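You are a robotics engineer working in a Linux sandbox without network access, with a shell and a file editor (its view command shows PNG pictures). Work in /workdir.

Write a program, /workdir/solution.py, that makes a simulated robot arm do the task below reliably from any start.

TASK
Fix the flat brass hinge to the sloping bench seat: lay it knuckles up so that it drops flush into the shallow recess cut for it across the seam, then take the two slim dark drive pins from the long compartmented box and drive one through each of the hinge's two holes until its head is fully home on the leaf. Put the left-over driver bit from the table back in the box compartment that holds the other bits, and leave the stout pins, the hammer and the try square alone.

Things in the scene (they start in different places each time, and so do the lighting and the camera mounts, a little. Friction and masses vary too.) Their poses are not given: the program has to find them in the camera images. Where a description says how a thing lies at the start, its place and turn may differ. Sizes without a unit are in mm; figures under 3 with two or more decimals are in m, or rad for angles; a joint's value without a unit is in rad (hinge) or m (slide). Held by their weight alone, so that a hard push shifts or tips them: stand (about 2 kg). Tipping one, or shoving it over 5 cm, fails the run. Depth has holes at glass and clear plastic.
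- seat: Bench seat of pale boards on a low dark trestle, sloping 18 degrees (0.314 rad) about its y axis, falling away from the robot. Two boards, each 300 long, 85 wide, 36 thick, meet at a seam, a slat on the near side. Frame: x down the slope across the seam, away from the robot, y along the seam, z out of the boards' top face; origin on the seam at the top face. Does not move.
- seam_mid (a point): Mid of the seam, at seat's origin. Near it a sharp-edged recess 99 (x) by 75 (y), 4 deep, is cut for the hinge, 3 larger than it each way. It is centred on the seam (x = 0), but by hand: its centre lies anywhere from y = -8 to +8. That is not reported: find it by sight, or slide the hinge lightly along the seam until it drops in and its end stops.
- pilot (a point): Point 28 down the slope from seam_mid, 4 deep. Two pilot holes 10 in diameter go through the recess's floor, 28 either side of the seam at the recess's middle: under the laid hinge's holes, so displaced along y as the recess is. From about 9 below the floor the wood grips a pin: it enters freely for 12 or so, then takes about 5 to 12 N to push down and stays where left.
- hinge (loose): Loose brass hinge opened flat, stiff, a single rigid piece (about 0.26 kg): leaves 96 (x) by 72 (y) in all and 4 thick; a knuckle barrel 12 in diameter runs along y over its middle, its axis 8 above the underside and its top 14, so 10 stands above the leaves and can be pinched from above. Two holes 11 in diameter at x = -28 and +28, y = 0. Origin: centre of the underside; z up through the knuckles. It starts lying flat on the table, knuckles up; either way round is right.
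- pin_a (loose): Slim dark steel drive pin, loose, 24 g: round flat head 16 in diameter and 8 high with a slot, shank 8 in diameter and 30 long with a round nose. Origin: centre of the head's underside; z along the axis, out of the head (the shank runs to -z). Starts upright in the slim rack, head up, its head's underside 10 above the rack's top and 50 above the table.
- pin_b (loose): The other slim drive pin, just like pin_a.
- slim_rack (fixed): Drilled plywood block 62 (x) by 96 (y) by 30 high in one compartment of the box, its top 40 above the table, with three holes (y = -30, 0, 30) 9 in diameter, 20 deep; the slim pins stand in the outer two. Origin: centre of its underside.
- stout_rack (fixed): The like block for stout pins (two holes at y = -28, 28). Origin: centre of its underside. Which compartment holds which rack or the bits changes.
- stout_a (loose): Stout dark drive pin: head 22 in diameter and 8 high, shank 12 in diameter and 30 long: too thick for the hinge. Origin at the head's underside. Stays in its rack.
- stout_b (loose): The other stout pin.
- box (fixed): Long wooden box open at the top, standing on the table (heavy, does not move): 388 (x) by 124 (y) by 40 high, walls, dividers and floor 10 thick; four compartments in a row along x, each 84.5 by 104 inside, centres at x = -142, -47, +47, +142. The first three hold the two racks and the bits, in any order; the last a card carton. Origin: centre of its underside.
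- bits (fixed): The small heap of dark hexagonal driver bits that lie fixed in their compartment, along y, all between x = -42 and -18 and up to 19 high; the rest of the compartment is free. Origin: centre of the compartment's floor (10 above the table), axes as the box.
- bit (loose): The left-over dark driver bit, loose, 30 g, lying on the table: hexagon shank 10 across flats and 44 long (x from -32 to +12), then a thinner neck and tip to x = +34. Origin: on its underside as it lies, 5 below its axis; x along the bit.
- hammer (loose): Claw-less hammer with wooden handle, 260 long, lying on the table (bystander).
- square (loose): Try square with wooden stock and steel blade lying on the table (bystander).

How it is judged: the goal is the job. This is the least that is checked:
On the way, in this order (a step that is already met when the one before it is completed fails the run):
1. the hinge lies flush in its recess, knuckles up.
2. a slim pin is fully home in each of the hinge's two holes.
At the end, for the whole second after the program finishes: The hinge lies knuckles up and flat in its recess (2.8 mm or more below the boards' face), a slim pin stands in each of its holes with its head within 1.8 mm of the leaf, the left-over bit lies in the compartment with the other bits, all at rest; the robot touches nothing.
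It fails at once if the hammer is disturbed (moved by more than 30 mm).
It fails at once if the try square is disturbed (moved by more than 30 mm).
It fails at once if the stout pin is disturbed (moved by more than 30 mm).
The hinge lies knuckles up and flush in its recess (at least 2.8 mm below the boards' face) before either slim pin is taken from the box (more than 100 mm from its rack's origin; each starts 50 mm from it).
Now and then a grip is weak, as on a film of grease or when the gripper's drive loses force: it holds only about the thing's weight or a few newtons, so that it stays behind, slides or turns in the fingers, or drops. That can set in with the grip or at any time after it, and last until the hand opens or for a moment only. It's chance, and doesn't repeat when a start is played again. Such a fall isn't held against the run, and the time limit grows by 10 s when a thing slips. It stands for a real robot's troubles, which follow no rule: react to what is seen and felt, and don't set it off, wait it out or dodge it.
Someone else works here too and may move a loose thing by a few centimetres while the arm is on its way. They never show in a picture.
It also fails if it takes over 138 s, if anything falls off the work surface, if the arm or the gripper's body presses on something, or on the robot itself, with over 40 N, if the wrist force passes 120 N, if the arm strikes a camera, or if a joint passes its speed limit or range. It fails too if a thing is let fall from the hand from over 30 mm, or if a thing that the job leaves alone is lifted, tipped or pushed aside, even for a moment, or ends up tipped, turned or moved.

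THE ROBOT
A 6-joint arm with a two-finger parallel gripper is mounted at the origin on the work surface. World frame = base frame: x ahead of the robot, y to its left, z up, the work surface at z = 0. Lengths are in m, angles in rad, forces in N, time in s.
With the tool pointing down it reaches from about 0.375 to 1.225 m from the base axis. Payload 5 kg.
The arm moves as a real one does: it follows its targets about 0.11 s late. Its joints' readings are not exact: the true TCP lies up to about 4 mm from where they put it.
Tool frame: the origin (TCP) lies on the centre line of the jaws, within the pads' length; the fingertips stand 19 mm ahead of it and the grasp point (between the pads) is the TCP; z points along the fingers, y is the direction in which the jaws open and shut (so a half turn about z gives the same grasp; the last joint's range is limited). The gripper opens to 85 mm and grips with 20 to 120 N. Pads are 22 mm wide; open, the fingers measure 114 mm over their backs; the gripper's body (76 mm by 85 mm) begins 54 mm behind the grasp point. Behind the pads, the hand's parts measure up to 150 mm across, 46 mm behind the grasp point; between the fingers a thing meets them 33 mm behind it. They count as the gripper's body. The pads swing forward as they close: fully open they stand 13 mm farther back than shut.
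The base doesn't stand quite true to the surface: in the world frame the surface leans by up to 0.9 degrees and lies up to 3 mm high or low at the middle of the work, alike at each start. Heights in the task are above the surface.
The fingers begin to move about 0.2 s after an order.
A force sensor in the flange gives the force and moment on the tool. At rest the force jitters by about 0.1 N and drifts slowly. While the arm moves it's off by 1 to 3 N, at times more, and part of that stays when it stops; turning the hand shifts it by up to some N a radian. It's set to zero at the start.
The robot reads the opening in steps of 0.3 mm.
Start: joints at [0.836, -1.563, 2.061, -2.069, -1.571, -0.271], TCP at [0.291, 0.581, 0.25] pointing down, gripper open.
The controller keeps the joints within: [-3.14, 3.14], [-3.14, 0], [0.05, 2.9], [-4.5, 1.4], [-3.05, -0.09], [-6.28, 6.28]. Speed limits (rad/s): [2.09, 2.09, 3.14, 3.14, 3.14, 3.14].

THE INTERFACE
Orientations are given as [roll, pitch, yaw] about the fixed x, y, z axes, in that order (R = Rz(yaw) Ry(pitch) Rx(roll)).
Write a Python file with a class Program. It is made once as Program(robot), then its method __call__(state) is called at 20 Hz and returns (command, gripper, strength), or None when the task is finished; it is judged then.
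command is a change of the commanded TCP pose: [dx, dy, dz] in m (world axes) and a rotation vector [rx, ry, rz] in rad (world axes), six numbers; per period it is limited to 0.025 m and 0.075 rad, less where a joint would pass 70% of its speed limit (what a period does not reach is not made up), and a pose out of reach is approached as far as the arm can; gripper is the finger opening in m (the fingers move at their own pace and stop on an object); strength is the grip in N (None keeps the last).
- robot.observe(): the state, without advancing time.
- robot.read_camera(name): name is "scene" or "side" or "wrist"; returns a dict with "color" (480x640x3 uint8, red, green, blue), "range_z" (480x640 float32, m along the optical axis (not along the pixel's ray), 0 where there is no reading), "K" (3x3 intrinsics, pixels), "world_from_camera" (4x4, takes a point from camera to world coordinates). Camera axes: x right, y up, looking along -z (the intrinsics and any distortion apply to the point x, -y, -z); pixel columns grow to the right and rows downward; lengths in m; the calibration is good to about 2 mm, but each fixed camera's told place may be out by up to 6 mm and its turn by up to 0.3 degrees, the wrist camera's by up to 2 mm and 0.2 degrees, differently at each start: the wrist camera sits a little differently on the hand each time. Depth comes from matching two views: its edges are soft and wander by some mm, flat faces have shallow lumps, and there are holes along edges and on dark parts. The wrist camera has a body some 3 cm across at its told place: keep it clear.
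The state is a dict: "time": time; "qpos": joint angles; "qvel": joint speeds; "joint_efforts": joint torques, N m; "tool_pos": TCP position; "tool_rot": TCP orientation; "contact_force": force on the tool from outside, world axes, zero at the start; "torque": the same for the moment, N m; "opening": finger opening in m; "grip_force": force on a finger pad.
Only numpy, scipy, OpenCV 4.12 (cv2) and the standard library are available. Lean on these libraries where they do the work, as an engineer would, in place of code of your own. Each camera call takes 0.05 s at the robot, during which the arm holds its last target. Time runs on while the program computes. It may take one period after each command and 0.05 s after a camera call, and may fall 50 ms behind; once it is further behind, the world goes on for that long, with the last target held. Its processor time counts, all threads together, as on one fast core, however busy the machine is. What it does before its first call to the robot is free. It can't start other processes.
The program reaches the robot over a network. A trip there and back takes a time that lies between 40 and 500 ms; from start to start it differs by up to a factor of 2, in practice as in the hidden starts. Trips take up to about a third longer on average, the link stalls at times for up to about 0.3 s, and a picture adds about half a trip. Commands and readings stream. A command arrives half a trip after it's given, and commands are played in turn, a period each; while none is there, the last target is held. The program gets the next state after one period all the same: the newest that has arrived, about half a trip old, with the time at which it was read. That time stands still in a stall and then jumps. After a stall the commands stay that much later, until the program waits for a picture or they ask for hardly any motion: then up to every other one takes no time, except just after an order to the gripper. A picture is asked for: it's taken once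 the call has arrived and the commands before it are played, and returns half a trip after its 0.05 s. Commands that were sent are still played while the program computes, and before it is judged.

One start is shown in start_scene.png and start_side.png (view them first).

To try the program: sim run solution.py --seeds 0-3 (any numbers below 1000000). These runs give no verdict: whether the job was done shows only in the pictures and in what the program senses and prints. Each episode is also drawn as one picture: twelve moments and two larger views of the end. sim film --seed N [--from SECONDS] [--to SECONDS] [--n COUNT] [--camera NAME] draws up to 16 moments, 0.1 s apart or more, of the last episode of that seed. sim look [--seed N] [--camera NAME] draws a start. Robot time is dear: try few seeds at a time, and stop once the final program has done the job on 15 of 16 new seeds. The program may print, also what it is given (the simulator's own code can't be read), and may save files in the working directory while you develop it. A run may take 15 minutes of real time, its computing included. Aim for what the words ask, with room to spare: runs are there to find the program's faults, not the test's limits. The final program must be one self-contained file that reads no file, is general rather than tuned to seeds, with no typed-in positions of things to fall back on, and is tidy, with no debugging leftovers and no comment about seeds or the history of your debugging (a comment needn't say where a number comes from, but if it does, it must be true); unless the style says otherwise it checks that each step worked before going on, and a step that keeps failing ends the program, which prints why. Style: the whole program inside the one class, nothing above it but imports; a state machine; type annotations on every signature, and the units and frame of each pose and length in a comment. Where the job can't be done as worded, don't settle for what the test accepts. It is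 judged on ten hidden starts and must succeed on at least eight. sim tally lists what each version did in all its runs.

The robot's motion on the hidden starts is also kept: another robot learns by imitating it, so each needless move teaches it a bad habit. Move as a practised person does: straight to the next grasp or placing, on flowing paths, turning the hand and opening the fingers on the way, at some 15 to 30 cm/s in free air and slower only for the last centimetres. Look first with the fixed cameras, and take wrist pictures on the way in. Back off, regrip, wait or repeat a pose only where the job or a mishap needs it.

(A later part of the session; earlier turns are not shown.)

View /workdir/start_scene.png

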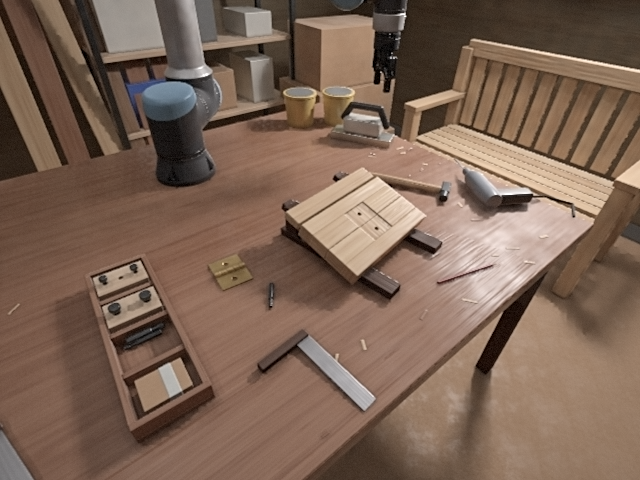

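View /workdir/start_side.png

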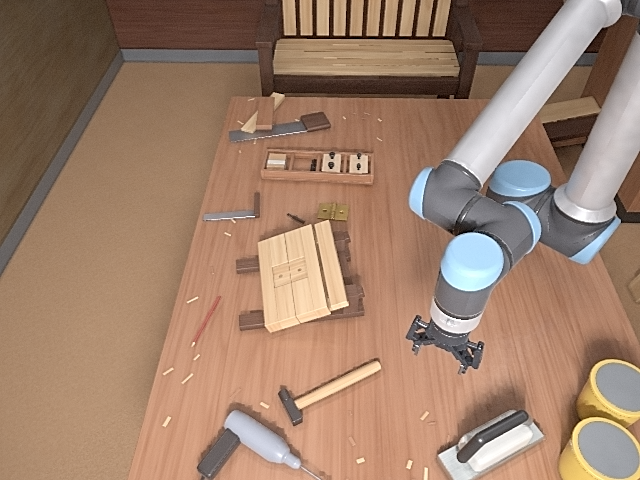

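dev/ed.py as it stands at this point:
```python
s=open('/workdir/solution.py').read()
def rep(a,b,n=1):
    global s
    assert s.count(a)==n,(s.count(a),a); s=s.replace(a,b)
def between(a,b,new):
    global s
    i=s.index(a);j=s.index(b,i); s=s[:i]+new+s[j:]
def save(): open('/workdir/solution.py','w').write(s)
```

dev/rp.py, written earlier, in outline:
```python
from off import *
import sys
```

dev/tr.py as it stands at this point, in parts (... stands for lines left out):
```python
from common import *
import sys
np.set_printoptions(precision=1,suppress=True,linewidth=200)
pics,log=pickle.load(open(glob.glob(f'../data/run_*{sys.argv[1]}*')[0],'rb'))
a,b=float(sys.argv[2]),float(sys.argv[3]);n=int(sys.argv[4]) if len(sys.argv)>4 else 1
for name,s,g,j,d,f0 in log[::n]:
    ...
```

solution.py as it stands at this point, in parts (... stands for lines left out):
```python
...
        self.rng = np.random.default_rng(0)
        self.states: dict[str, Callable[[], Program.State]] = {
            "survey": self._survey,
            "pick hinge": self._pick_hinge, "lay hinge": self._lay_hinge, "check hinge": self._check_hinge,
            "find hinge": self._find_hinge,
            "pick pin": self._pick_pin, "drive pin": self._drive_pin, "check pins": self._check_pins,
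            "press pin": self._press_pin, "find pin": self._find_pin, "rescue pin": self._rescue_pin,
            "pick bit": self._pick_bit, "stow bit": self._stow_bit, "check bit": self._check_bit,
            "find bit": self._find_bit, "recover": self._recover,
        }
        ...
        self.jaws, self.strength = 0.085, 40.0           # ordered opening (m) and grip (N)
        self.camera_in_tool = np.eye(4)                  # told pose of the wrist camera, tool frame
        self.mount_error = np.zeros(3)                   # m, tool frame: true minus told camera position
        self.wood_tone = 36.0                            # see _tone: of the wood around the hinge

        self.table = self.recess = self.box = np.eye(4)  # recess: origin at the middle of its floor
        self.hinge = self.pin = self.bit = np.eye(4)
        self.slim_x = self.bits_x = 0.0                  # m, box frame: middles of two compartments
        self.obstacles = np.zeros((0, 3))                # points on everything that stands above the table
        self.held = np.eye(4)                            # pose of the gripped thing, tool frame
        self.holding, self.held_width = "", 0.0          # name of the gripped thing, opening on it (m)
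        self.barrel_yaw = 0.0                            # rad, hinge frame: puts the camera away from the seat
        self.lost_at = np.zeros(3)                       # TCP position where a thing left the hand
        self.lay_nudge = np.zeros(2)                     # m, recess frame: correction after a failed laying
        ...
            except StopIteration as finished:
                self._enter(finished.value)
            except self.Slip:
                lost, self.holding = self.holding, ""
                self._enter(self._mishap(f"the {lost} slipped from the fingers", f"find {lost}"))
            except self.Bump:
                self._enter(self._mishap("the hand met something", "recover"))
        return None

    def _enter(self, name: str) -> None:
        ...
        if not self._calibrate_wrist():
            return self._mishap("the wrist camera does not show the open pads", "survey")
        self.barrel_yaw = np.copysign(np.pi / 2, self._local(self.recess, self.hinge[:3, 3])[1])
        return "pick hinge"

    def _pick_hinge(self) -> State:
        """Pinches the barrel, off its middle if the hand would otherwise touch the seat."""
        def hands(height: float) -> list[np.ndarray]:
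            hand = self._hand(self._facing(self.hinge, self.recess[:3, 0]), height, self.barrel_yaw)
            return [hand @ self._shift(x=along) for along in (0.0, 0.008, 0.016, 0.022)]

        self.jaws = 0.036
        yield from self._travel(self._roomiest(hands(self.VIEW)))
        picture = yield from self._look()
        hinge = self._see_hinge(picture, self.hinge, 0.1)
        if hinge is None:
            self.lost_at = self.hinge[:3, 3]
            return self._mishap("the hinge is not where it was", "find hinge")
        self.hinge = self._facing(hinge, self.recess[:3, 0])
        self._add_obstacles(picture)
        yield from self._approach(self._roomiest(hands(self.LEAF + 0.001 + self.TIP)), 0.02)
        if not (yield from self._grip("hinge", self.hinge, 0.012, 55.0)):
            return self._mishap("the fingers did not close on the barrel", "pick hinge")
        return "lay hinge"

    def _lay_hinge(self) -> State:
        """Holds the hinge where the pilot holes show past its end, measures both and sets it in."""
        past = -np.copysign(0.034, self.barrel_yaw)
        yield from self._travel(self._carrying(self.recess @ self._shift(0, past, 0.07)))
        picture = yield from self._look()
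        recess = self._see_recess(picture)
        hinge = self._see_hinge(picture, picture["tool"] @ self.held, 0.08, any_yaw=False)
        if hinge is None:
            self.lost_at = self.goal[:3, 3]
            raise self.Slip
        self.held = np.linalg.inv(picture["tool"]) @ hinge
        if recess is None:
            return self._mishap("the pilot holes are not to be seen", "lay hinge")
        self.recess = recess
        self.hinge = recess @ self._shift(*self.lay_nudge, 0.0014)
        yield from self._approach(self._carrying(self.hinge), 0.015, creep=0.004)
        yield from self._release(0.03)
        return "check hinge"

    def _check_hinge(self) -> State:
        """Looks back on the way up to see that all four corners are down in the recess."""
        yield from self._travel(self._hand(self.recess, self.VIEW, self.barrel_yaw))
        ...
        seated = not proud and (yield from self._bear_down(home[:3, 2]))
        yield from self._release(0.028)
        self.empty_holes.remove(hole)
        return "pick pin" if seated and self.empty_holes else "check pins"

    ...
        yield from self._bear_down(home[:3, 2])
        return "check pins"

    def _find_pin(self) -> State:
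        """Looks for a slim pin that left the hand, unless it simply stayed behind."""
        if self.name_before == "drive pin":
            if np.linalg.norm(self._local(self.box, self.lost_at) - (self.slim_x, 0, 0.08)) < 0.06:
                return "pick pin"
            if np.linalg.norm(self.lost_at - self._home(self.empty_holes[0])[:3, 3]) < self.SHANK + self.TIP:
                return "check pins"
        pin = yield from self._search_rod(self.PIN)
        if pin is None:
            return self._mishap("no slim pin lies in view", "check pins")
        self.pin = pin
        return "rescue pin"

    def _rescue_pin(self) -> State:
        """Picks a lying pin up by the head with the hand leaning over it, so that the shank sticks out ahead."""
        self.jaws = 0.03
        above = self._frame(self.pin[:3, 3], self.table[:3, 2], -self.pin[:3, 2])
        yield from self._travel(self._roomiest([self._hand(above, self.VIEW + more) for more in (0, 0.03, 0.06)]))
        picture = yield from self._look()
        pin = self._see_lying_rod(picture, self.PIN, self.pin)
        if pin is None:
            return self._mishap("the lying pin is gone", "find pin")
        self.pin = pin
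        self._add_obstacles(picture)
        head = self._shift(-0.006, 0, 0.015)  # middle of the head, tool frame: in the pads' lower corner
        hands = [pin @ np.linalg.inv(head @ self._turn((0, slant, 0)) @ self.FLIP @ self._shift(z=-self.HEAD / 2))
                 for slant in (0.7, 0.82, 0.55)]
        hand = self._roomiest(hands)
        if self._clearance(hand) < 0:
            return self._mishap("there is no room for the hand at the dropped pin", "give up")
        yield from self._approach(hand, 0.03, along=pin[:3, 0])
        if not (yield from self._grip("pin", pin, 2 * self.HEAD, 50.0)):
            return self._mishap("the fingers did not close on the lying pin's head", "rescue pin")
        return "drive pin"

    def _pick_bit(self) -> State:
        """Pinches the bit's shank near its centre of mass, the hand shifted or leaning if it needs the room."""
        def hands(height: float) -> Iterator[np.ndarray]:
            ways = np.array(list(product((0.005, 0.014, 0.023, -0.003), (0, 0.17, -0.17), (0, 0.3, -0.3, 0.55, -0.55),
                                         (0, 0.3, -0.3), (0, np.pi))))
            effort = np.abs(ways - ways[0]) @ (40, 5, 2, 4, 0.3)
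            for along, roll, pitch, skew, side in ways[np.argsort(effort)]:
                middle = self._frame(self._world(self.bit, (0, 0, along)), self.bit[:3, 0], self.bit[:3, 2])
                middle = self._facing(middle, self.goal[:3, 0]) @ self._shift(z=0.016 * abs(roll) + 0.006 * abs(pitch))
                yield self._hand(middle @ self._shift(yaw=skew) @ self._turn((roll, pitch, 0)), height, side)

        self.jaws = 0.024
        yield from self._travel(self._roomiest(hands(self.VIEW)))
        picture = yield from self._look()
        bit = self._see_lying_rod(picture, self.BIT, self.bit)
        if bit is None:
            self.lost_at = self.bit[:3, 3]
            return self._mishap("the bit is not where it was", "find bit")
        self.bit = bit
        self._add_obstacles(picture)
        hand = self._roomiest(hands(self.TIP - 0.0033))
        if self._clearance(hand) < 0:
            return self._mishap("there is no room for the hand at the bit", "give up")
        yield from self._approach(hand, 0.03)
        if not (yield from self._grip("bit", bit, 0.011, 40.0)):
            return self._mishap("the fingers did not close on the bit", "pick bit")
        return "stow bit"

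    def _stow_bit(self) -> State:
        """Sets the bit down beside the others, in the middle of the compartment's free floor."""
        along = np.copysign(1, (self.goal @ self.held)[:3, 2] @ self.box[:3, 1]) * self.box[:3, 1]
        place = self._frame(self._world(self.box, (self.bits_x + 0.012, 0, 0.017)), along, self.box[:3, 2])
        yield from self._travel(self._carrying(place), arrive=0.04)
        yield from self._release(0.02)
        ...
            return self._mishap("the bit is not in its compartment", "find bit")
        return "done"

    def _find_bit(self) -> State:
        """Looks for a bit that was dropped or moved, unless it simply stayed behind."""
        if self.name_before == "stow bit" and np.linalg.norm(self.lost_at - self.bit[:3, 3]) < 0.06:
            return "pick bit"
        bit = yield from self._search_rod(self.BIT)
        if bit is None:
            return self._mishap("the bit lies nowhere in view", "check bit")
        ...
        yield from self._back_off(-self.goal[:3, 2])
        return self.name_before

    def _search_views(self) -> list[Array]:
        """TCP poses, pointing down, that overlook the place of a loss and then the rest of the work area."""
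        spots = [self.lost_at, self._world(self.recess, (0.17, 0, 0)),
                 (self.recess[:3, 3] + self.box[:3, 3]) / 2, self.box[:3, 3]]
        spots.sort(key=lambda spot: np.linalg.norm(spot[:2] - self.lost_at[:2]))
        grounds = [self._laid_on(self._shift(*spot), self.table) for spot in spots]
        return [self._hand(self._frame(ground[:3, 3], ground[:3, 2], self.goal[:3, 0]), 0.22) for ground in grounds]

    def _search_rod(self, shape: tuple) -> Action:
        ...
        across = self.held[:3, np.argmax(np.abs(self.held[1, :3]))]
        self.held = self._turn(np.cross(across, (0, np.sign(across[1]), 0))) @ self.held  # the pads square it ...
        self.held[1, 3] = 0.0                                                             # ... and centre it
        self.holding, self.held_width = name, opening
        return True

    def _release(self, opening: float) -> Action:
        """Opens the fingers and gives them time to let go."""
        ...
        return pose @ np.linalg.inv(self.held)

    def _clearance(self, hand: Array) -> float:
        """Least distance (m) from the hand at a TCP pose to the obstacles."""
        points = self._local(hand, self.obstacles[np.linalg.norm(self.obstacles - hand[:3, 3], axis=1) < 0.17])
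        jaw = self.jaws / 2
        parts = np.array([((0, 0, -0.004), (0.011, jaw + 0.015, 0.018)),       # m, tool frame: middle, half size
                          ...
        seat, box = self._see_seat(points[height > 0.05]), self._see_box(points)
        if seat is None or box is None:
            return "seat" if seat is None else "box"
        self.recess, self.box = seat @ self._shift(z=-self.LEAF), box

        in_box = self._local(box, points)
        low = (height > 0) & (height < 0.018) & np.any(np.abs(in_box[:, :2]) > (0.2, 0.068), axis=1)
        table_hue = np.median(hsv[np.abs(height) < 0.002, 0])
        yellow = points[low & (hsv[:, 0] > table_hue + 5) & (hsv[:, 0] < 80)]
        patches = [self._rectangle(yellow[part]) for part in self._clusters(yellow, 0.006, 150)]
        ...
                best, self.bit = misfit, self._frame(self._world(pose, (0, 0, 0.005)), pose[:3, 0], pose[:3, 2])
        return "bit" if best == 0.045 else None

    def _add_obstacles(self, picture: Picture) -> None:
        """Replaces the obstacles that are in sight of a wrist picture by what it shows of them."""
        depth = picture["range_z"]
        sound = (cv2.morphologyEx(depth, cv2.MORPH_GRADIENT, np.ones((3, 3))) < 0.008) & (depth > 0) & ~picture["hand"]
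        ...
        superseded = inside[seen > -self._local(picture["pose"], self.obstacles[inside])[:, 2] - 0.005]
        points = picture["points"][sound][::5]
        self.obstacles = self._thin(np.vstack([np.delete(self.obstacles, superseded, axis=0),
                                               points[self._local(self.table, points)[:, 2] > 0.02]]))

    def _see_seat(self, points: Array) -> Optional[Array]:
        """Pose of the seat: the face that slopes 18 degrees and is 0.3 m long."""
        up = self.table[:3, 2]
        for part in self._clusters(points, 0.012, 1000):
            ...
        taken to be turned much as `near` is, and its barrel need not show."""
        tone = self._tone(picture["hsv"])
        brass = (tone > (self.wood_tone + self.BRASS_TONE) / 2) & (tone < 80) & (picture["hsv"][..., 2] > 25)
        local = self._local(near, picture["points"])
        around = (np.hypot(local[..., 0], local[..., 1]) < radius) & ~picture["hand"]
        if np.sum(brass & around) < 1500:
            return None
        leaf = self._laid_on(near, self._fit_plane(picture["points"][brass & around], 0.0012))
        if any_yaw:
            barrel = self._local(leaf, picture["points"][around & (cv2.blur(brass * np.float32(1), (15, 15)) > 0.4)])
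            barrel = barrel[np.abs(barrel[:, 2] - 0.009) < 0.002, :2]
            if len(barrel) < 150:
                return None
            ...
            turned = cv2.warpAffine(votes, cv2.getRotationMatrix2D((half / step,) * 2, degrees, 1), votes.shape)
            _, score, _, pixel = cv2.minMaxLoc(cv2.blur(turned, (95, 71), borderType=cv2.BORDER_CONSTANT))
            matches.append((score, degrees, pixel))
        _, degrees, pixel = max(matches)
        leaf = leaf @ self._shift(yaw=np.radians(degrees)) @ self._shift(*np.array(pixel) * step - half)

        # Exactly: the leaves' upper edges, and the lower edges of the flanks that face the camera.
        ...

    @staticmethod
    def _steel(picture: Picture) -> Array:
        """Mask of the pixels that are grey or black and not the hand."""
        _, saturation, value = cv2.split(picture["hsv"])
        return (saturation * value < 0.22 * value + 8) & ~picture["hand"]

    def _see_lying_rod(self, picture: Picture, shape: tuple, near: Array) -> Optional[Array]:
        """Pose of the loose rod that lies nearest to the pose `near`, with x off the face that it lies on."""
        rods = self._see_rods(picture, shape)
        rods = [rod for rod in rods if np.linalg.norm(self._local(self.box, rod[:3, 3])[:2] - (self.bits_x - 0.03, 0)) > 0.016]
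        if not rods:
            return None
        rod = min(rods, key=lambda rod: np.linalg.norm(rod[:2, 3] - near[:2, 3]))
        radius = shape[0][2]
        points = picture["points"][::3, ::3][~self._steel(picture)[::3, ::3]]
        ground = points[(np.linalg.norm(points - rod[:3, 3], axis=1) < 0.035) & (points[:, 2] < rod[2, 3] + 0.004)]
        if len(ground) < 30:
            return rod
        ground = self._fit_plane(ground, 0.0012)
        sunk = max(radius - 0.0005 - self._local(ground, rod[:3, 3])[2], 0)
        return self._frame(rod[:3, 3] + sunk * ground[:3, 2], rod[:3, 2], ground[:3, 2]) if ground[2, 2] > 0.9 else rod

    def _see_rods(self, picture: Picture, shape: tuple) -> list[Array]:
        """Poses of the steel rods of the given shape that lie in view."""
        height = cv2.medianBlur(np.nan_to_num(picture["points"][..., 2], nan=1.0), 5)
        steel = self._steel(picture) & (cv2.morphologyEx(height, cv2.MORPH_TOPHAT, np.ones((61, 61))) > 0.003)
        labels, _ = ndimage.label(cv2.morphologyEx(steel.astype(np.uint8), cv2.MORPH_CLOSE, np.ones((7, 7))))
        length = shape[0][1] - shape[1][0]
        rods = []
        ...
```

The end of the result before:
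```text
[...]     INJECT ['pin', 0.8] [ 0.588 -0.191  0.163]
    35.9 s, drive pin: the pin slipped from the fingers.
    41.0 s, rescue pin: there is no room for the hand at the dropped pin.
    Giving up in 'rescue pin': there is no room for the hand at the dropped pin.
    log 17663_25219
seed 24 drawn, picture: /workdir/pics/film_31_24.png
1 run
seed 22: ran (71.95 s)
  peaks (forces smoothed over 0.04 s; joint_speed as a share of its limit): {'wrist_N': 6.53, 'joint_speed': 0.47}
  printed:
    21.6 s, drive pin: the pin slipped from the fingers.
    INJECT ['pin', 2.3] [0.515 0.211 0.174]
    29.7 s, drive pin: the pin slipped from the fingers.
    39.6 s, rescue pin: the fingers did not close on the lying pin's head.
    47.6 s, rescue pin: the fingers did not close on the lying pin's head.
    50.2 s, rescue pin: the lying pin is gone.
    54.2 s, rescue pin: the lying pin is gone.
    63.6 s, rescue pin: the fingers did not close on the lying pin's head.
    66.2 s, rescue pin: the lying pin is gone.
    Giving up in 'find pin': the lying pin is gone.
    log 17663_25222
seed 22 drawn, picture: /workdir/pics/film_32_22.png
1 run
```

```bash
cd /workdir/dev; python3 rp.py 25215,25219,25222 "find pin,rescue pin"
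```

View /workdir/pics/h.png

View /workdir/pics/film_29_23.png

```text
6 23.4 find pin [ 68.44 300.62 -43.18] h 6.2 axis [0.59 0.8  0.13]
7 26.6 rescue pin [0.29 0.16 0.74] h 6.5 axis [0.59 0.8  0.14]
11 37.3 find pin [ -3.15 170.79 -42.87] h 12.5 axis [0.26 0.96 0.13]
12 40.4 rescue pin [ 0.08 -0.19 -2.13] h 12.3 axis [0.23 0.96 0.14]
8 30.7 find pin [ 41.78 580.06  52.85] h 106.8 axis [-0.19 -0.98 -0.06]
9 33.5 rescue pin [-5.91 50.07 -9.32] h 117.3 axis [ 0.16  0.97 -0.19]
10 41.4 rescue pin [ -9.05  -3.31 -73.57] h 122.6 axis [-0.02 -1.    0.03]
11 49.4 rescue pin  EXC TypeError("'NoneType' object is not subscriptable")
12 51.4 find pin [  2.05 -12.76 -60.28] h 119.4 axis [-0.25 -0.97  0.03]
13 53.5 rescue pin  EXC TypeError("'NoneType' object is not subscriptable")
14 55.5 find pin [  7.28 -25.81 122.45] h 119.9 axis [-0.08 -1.   -0.01]
15 57.6 rescue pin [-0.58 -7.63 -2.35] h 117.1 axis [0.02 1.   0.05]
16 65.3 rescue pin  EXC TypeError("'NoneType' object is not subscriptable")
17 67.3 find pin  EXC TypeError("'NoneType' object is not subscriptable")
18 69.4 find pin [-15.75 320.11  62.81] h 8.9 axis [-0.87  0.47  0.14]
```

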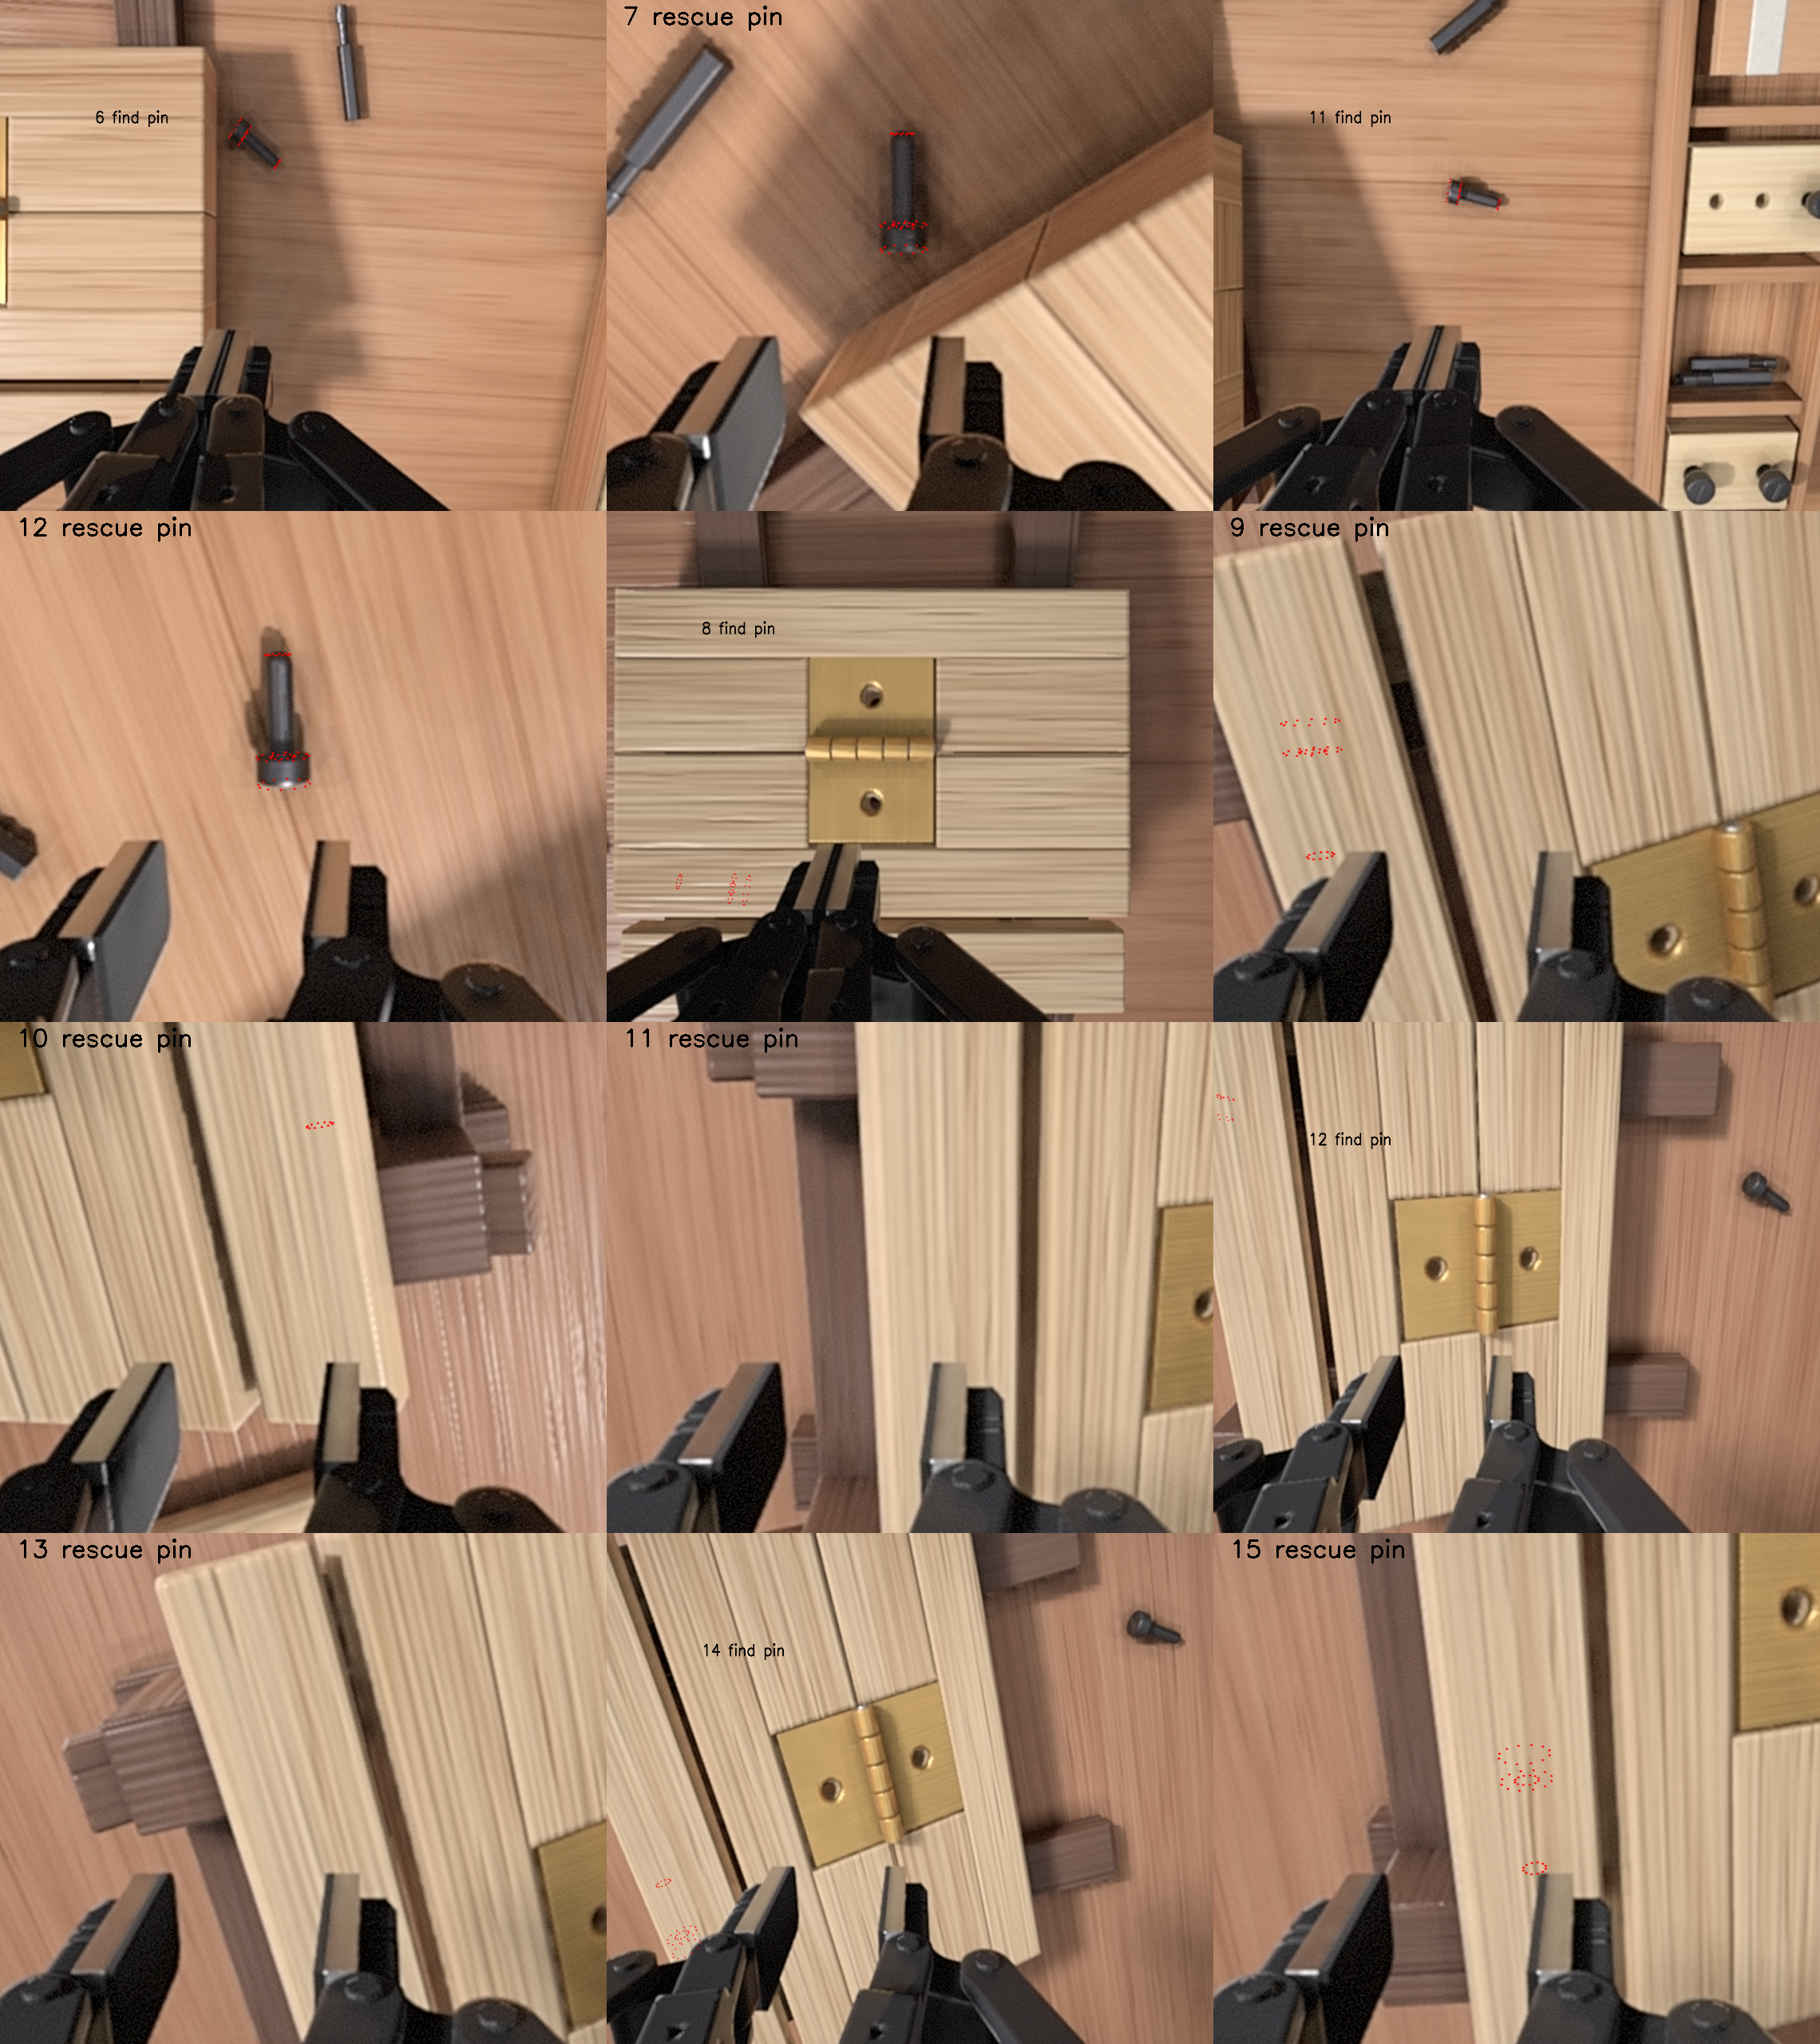

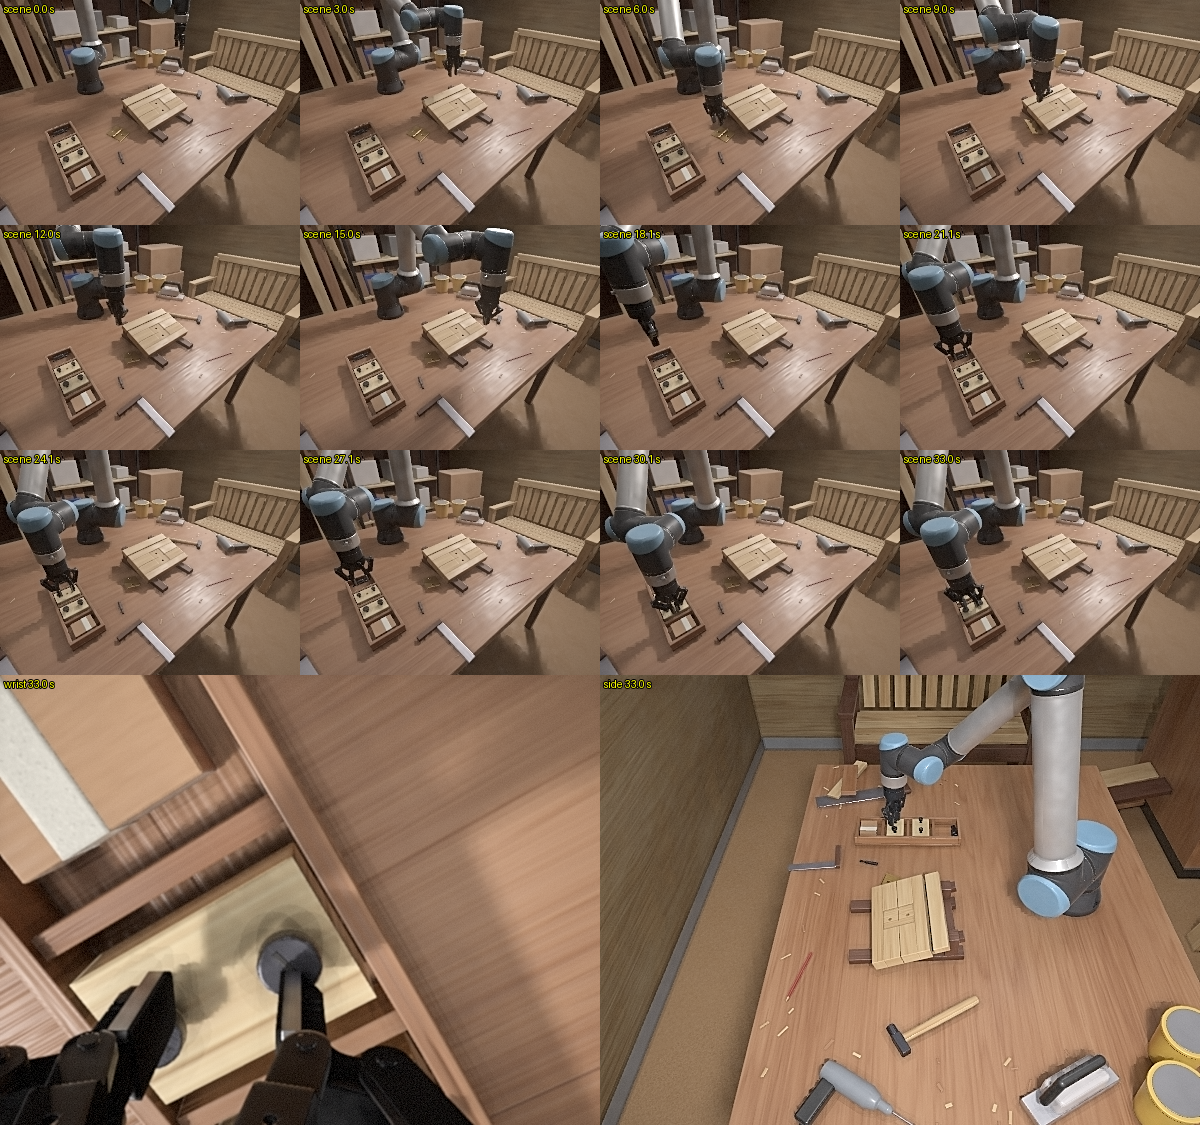

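```bash
cd /workdir/dev; python3 - <<'E'
from ed import *
import ed
# ---- slip handling
rep('''                lost, self.holding = self.holding, ""
                self._enter(self._mishap(f"the {lost} slipped from the fingers", f"find {lost}"))
''','''                lost, self.holding = self.holding, ""
                stayed_behind = np.linalg.norm(self.lost_at - self.gripped_at) < 0.05
                self._enter(self._mishap(f"the {lost} slipped from the fingers",
                                         self.gripped_in if stayed_behind else f"find {lost}"))
''')
rep('''        self.holding, self.held_width = name, opening
''','''        self.holding, self.held_width = name, opening
        self.gripped_in, self.gripped_at = self.name, self.goal[:3, 3]
''')
rep('''        self.barrel_yaw = 0.0 ''','''        self.gripped_in, self.gripped_at = "", np.zeros(3)  # state and TCP position of the last grip
        self.barrel_yaw = 0.0 ''')
rep('''"rescue pin": self._rescue_pin,''','''"rescue pin": self._rescue_pin,
            "shift pin": self._shift_pin,''')
rep('''        self.held = np.eye(4) ''','''        self.in_the_way = np.zeros((0, 3))               # the obstacles less the thing to be gripped and its ground
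        self.open_table = np.zeros(3)                    # a point on the table with room all round
        self.held = np.eye(4) ''')
# ---- hinge
between("    def _pick_hinge(","    def _lay_hinge(",'''    def _pick_hinge(self) -> State:
        """Pinches the barrel, off its middle if the hand would otherwise touch the seat."""
        def hands(height: float) -> Iterator[np.ndarray]:
            for lean, along in product((0, -0.25, 0.25), (0, 0.008, -0.008, 0.016, -0.016, 0.024, -0.024, 0.03, -0.03)):
                grasp = self._hand(self.hinge, self.LEAF + 0.001 + 0.011 * abs(lean), self.barrel_yaw)
                yield grasp @ self._shift(x=along) @ self._turn((0, lean, 0)) @ self._shift(z=-height)

        self.jaws, self.in_the_way = 0.034, self.obstacles
        yield from self._travel(self._roomiest(hands(self.VIEW - 0.005)))
        picture = yield from self._look()
        hinge = self._see_hinge(picture, self.hinge, 0.1)
        if hinge is None:
            self.lost_at = self.hinge[:3, 3]
            return self._mishap("the hinge is not where it was", "find hinge")
        self.hinge = self._facing(hinge, self.recess[:3, 0])
        if self.tries["pick hinge"] == 1:
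            self.table = self._laid_on(self.table, hinge)
        self._see_obstacles(picture, hinge)
        hand = self._roomiest(hands(self.TIP))
        if self._clearance(hand) < -0.002:
            return self._mishap("there is no room for the hand at the hinge", "give up")
        yield from self._approach(hand, 0.02, along=hinge[:3, 2])
        if not (yield from self._grip("hinge", self.hinge, 0.012, 55.0)):
            return self._mishap("the fingers did not close on the barrel", "pick hinge")
        yield from self._draw_out_hinge()
        return "lay hinge"

    def _draw_out_hinge(self) -> Action:
        """Slides the gripped hinge out sideways if it lies under the edge of the seat."""
        points = self._local(self.hinge, self.in_the_way)
        points = points[points[:, 2] > 0.018, :2]
        above = np.all(np.abs(points) < (0.05, 0.038), axis=1)
        if above.sum() > 3:
            away = -points[above].mean(axis=0) / np.linalg.norm(points[above].mean(axis=0))
            far = next((far for far in np.arange(0.01, 0.1, 0.01)
                        if not np.all(np.abs(points - far * away) < (0.058, 0.046), axis=1).any()), 0.1)
            target = self._shift(*self.hinge[:3, :3] @ (*far * away, 0.003)) @ self.goal
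            yield from self._follow(np.linspace(self.goal[:3, 3], target[:3, 3], 30), target, 0.002, 0.002, 0.0)

''')
rep('''        local = self._local(near, picture["points"])
        around = (np.hypot(local[..., 0], local[..., 1]) < radius) & ~picture["hand"]
        if np.sum(brass & around) < 1500:
            return None
        leaf = self._laid_on(near, self._fit_plane(picture["points"][brass & around], 0.0012))
''','''        x, y, _ = cv2.split(self._local(near, picture["points"]))
        box_x, box_y, _ = cv2.split(np.abs(self._local(self.box, picture["points"])))
        around = (np.hypot(x, y) < radius) & ~picture["hand"] & ((box_x > 0.2) | (box_y > 0.065))  # racks look alike
        solid = around & (cv2.morphologyEx(brass.astype(np.uint8), cv2.MORPH_OPEN, np.ones((9, 9))) > 0)
        if solid.sum() < 1500:
            return None
        leaf = self._laid_on(near, self._fit_plane(picture["points"][solid], 0.0012))
''')
rep('''            barrel = self._local(leaf, picture["points"][around & (cv2.blur(brass * np.float32(1), (15, 15)) > 0.4)])
''','''            beside = cv2.morphologyEx(solid.astype(np.uint8), cv2.MORPH_CLOSE, np.ones((35, 35))) > 0
            barrel = self._local(leaf, picture["points"][around & beside])
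''')
rep('''        _, degrees, pixel = max(matches)
''','''        score, degrees, pixel = max(matches)
        self.score = score
        if score < 0.22:
            return None
''')
rep("wood_tone = 36.0","wood_tone = 37.0")
# ---- pin rescue
between("    def _find_pin(","    def _stow_bit(",'''    def _find_pin(self) -> State:
        """Looks for a slim pin that was dropped, unless it was already in its hole."""
        if self.name_before == "drive pin":
            if np.linalg.norm(self.lost_at - self._home(self.empty_holes[0])[:3, 3]) < self.SHANK + self.TIP:
                return "check pins"
        pin = yield from self._search_rod(self.PIN)
        if pin is None:
            return self._mishap("no slim pin lies in view", "check pins")
        self.pin = pin
        return "rescue pin"

    def _rescue_pin(self) -> State:
        """Picks a lying pin up by the head with the hand leaning over it, so that the shank sticks out ahead.
        Where there is no room to lean, takes it from above to shift it first."""
        self.jaws, self.in_the_way = 0.028, self.obstacles
        above = self._frame(self.pin[:3, 3], self.table[:3, 2], -self.pin[:3, 2])
        yield from self._travel(self._roomiest(self._hand(above, self.VIEW + more) for more in (0, 0.03, 0.06)))
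        picture = yield from self._look()
        pin = self._see_lying_rod(picture, self.PIN, self.pin)
        if pin is None:
            self.lost_at = self.pin[:3, 3]
            return self._mishap("the lying pin is gone", "find pin")
        self.pin = pin
        self._see_obstacles(picture, self.ground)
        head = self._shift(-0.006, 0, 0.015)  # middle of the head, tool frame: in the pads' lower corner
        hand = self._roomiest(pin @ np.linalg.inv(head @ self._turn((0, slant, 0)) @ self.FLIP @ self._shift(z=-0.004))
                              for slant in (0.7, 0.82, 0.58))
        then = "drive pin"
        if self._clearance(hand) < 0.004:
            hand, then = self._roomiest(self._pinches(pin, (0.004, -0.003, 0.011), self.TIP - 0.0055)), "shift pin"
        if self._clearance(hand) < -0.002:
            return self._mishap("there is no room for the hand at the dropped pin", "give up")
        yield from self._approach(hand, 0.03, along=self.ground[:3, 2])
        if not (yield from self._grip("pin", pin, 2 * self.HEAD, 40.0)):
            return self._mishap("the fingers did not close on the lying pin's head", "rescue pin")
        return then

    def _shift_pin(self) -> State:
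        """Lays the pin on the open table, its nose pointing away from the robot."""
        lying = self._frame(self.ground[:3, 3], self.ground[:3, 2], -self.pin[:3, 2])
        place = self._laid_on(self._shift(*self.open_table), self.table) @ self._shift(z=0.002)
        self.pin = place @ np.linalg.inv(lying) @ self.pin
        yield from self._travel(self._carrying(self.pin), arrive=0.02)
        yield from self._release(0.028)
        return "rescue pin"

    def _pick_bit(self) -> State:
        """Pinches the bit's shank, near its centre of mass if there is room."""
        places = (0.005, 0.014, 0.023, -0.003)  # m, along the bit
        self.jaws, self.in_the_way, self.ground = 0.024, self.obstacles, self.table
        yield from self._travel(self._roomiest(self._pinches(self.bit, places, self.VIEW)))
        picture = yield from self._look()
        bit = self._see_lying_rod(picture, self.BIT, self.bit)
        if bit is None:
            self.lost_at = self.bit[:3, 3]
            return self._mishap("the bit is not where it was", "find bit")
        self.bit = bit
        self._see_obstacles(picture, self.ground)
        hand = self._roomiest(self._pinches(bit, places, self.TIP - 0.0033))
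        if self._clearance(hand) < -0.002:
            return self._mishap("there is no room for the hand at the bit", "give up")
        yield from self._approach(hand, 0.025, along=self.ground[:3, 2])
        if not (yield from self._grip("bit", bit, 0.011, 40.0)):
            return self._mishap("the fingers did not close on the bit", "pick bit")
        return "stow bit"

''')
between("    def _find_bit(","        bit = yield from self._search_rod",'''    def _find_bit(self) -> State:
        """Looks for a bit that was dropped or moved."""
''')
rep('''    def _search_views(''','''    def _pinches(self, rod: Array, places: tuple, height: float) -> Iterator[Array]:
        """TCP poses with the jaws across a lying rod, `height` above its axis at one of the `places` (m, rod
        frame z). The plainest come first, then ever more leaning and skewed ones."""
        ways = np.array(list(product(places, (0, 0.17, -0.17), (0, 0.3, -0.3, 0.55, -0.55), (0, 0.3, -0.3), (0, np.pi))))
        for place, roll, pitch, skew, side in ways[np.argsort(np.abs(ways - ways[0]) @ (40, 5, 2, 4, 0.3))]:
            middle = self._frame(self._world(rod, (0, 0, place)), self.ground[:3, 2], rod[:3, 2])
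            middle = self._facing(middle, self.goal[:3, 0]) @ self._shift(z=0.016 * abs(roll) + 0.006 * abs(pitch))
            yield self._hand(middle @ self._shift(yaw=skew) @ self._turn((roll, pitch, 0)), height, side)

    def _search_views(''')
rep("self._hand(self._frame(ground[:3, 3], ground[:3, 2], self.goal[:3, 0]), 0.22) for ground in grounds]",
    "self._hand(self._frame(ground[:3, 3], ground[:3, 2], self.goal[:3, 0]) @ self._shift(x=-0.05), 0.24)\n                for ground in grounds]")
rep('''        points = self._local(hand, self.obstacles[np.linalg.norm(self.obstacles - hand[:3, 3], axis=1) < 0.17])''',
'''        points = self._local(hand, self.in_the_way[np.linalg.norm(self.in_the_way - hand[:3, 3], axis=1) < 0.17])''')
rep("from the hand at a TCP pose to the obstacles.","from the hand at a TCP pose to what is in the way.")
rep('''    def _add_obstacles(self, picture: Picture) -> None:
        """Replaces the obstacles that are in sight of a wrist picture by what it shows of them."""''',
'''    def _see_obstacles(self, picture: Picture, ground: Array) -> None:
        """Replaces the obstacles in sight of a wrist picture by what it shows of them, and picks out those that
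        may be in the way of a grip at `ground`, a pose on the face that the thing lies on."""''')
rep('''[:, 2] > 0.02]]))
''','''[:, 2] > 0.02]]))
        x, y, z = self._local(ground, self.obstacles).T
        self.in_the_way = self.obstacles[(np.hypot(x, y) > 0.06) | (z > 0.019)]
''')
rep('''        self.recess, self.box = seat @ self._shift(z=-self.LEAF), box
''','''        self.recess, self.box = seat @ self._shift(z=-self.LEAF), box
        between = (seat[:3, 3] + box[:3, 3]) / 2 + np.array(list(product(np.linspace(-0.1, 0.1, 11), (-0.05, 0, 0.05), (0,))))
        room = spatial.distance.cdist(between[:, :2], self._thin(points[height > 0.007])[:, :2]).min(axis=1)
        self.open_table = between[np.argmax(room)]
''')
between('''        """Mask of the pixels that are grey or black''',"    def _see_rods(",'''        """Mask of the pixels that are grey or black and not the hand."""
        red, _, blue = cv2.split(cv2.blur(picture["color"].astype(np.float32), (3, 3)))
        return ((red - blue < 0.13 * red + 6) | (red < 0.4 * cv2.blur(red, (61, 61)))) & ~picture["hand"]

    def _see_lying_rod(self, picture: Picture, shape: tuple, near: Array) -> Optional[Array]:
        """Pose of the loose rod that lies nearest to the pose `near`, with x off the face that it lies on.
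        Also notes that face as the ground."""
        points = picture["points"][::2, ::2][~(self._steel(picture) | picture["hand"])[::2, ::2]]
        radius = shape[0][2]
        for rod in sorted(self._see_rods(picture, shape), key=lambda rod: np.linalg.norm(rod[:2, 3] - near[:2, 3])):
            in_heap = np.all(np.abs(self._local(self.box, rod[:3, 3]) - (self.bits_x - 0.03, 0, 0.018)) < (0.014, 0.05, 0.012))
            below = points[(np.linalg.norm(points - rod[:3, 3], axis=1) < 0.035) & (points[:, 2] < rod[2, 3] + 0.002)]
            if (in_heap and shape is self.BIT) or len(below) < 30:
                continue
            ground = self._fit_plane(below, 0.0012)
            if ground[2, 2] < 0.9:
                ground = self._frame(rod[:3, 3] - radius * self.table[:3, 2], self.table[:3, 2], self.table[:3, 0])
            height = self._local(ground, rod[:3, 3])[2]
            if height > radius - 0.003:
                self.ground = self._laid_on(self._shift(*rod[:3, 3]), ground)
                sunk = max(radius - 0.0005 - height, 0)
                return self._frame(rod[:3, 3] + sunk * ground[:3, 2], rod[:3, 2], ground[:3, 2])
        return None

''')
rep("self.hinge = self.pin = self.bit = np.eye(4)","self.hinge = self.pin = self.bit = np.eye(4)\n        self.ground = np.eye(4)                          # on the face under the last lying rod seen, z off it")
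save()
E
cat > all.py <<'E'
from rp import *
import os
for f in sorted(glob.glob('../data/old/run_*')+glob.glob('../data/run_*')):
  pics,log=pickle.load(open(f,'rb'));out=[]
  for name,cam,raw,snap in pics:
    if name=='survey': continue
    p=P(Fake());p.__dict__.update(snap);pic=p.load(raw,cam);p.score=-1
    if name=='pick hinge': r=p._see_hinge(pic,p.hinge,.1);out.append('ph %.2f'%p.score if r is not None else 'PH!')
    if name=='find hinge': r=p._see_hinge(pic,p._shift(*p.goal[:3,3]),.3);out.append('fh %.2f'%p.score if r is not None else 'fh-')
    if name=='lay hinge': p._see_recess(pic);r=p._see_hinge(pic,pic['tool']@p.held,.08,False);out.append('lh %.2f'%p.score if r is not None else 'LH!')
    if name in('check hinge','drive pin','check pins'): r=p._see_laid_hinge(pic,name=='check hinge');out.append('c %.2f'%p.score if r else 'C!')
    if name=='check hinge': out.append('w%.0f'%p.wood_tone)
    if name in('pick bit','find bit','rescue pin','find pin'):
        q=p._see_lying_rod(pic,p.BIT if 'bit' in name else p.PIN,p.bit if 'bit' in name else p.pin);out.append(name+('-' if q is None else ' h%.1f/%.0f'%(p._local(p.ground,q[:3,3])[2]*1e3,q[2,3]*1e3)))
    if name=='check bit':
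        x,y,z=cv2.split(p._local(p.box@p._shift(p.bits_x,0,.01),pic['points']));out.append(str(((np.abs(x - 0.012) < 0.027) & (np.abs(y) < 0.048) & (np.abs(z - 0.01) < 0.006) & p._steel(pic)).sum()))
  print(f[-9:-4],*out,sep=' | ')
E
python3 all.py
python3 - <<'E'
s=open('wrap.txt').read()
s=s.replace("snap)); return p","snap))\n        if s.name.startswith(('find','rescue')): _pk.dump((s._pics,s._log),open(f'/workdir/data/run_{s._id}.pkl','wb'))\n        return p")
open('wrap.txt','w').write(s)
E
```

```text
_8935 | ph 0.81 | lh 0.45 | c 0.77 | w38 | ph 0.81 | lh 0.45 | c 0.79 | w38 | c 0.82 | c 0.51 | c 0.35 | c 0.34 | c 0.34 | c 0.34
_8936 | ph 0.73 | lh 0.30 | c 0.77 | w38 | ph 0.80 | lh 0.38 | c 0.78 | w38 | c 0.82 | c 0.51 | c 0.29 | c 0.28 | c 0.29 | c 0.29
11481 | ph 0.81 | lh 0.45 | c 0.78 | w39 | c 0.82 | c 0.51 | c 0.71 | pick bit h5.0/4 | 1777
11485 | ph 0.74 | fh 0.83 | fh 0.79 | fh- | fh-
11488 | ph 0.83 | lh 0.47 | c 0.80 | w39 | c 0.83 | c 0.53 | c 0.71 | pick bit h5.0/5 | 1842
11489 | ph 0.73 | lh 0.30 | c 0.79 | w38 | c 0.81 | c 0.51 | c 0.72 | pick bit h5.0/6 | 2005
15620 | ph 0.75 | lh 0.46 | c 0.79 | w37 | c 0.82 | c 0.51 | c 0.70 | pick bit h5.0/4
15621 | ph 0.83 | lh 0.31 | c 0.81 | w40 | c 0.85 | c 0.54 | c 0.72 | pick bit h4.9/6 | 1470
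15622 | ph 0.75 | lh 0.45 | c 0.78 | w39 | c 0.84 | c 0.51 | c 0.71 | pick bit h5.0/5 | 1554
15623 | ph 0.81 | lh 0.47 | c 0.78 | w39 | c 0.84 | c 0.53 | c 0.71 | pick bit h5.1/4 | 1727
17751 | ph 0.78 | lh 0.45 | c 0.77 | w38 | c 0.82 | c 0.51 | c 0.71 | pick bit h5.1/5 | 1991
18042 | ph 0.60 | lh 0.38 | c 0.80 | w41 | c 0.83 | c 0.53 | c 0.71 | pick bit h5.0/5 | 2087
18045 | ph 0.80 | lh 0.45 | c 0.79 | w37 | c 0.83 | c 0.52 | c 0.71 | c 0.70 | pick bit h5.1/5 | 1512
18548 | ph 0.76 | lh 0.46 | c 0.77 | w40 | c 0.83 | c 0.50 | c 0.70 | pick bit h5.1/4 | 1755
25215 | ph 0.78 | lh 0.46 | c 0.78 | w37 | find pin h8.1/7 | rescue pin h8.4/7
25219 | ph 0.80 | fh 0.83 | ph 0.78 | lh 0.72 | fh 0.79 | ph 0.76 | lh 0.44 | c 0.77 | w41 | find pin h8.1/8 | rescue pin h8.3/8
25222 | ph 0.79 | lh 0.45 | c 0.78 | w39 | c 0.83 | find pin- | rescue pin- | rescue pin- | rescue pin- | find pin h8.1/1 | rescue pin- | find pin h8.3/1 | rescue pin- | rescue pin- | find pin- | find pin h7.9/2
```

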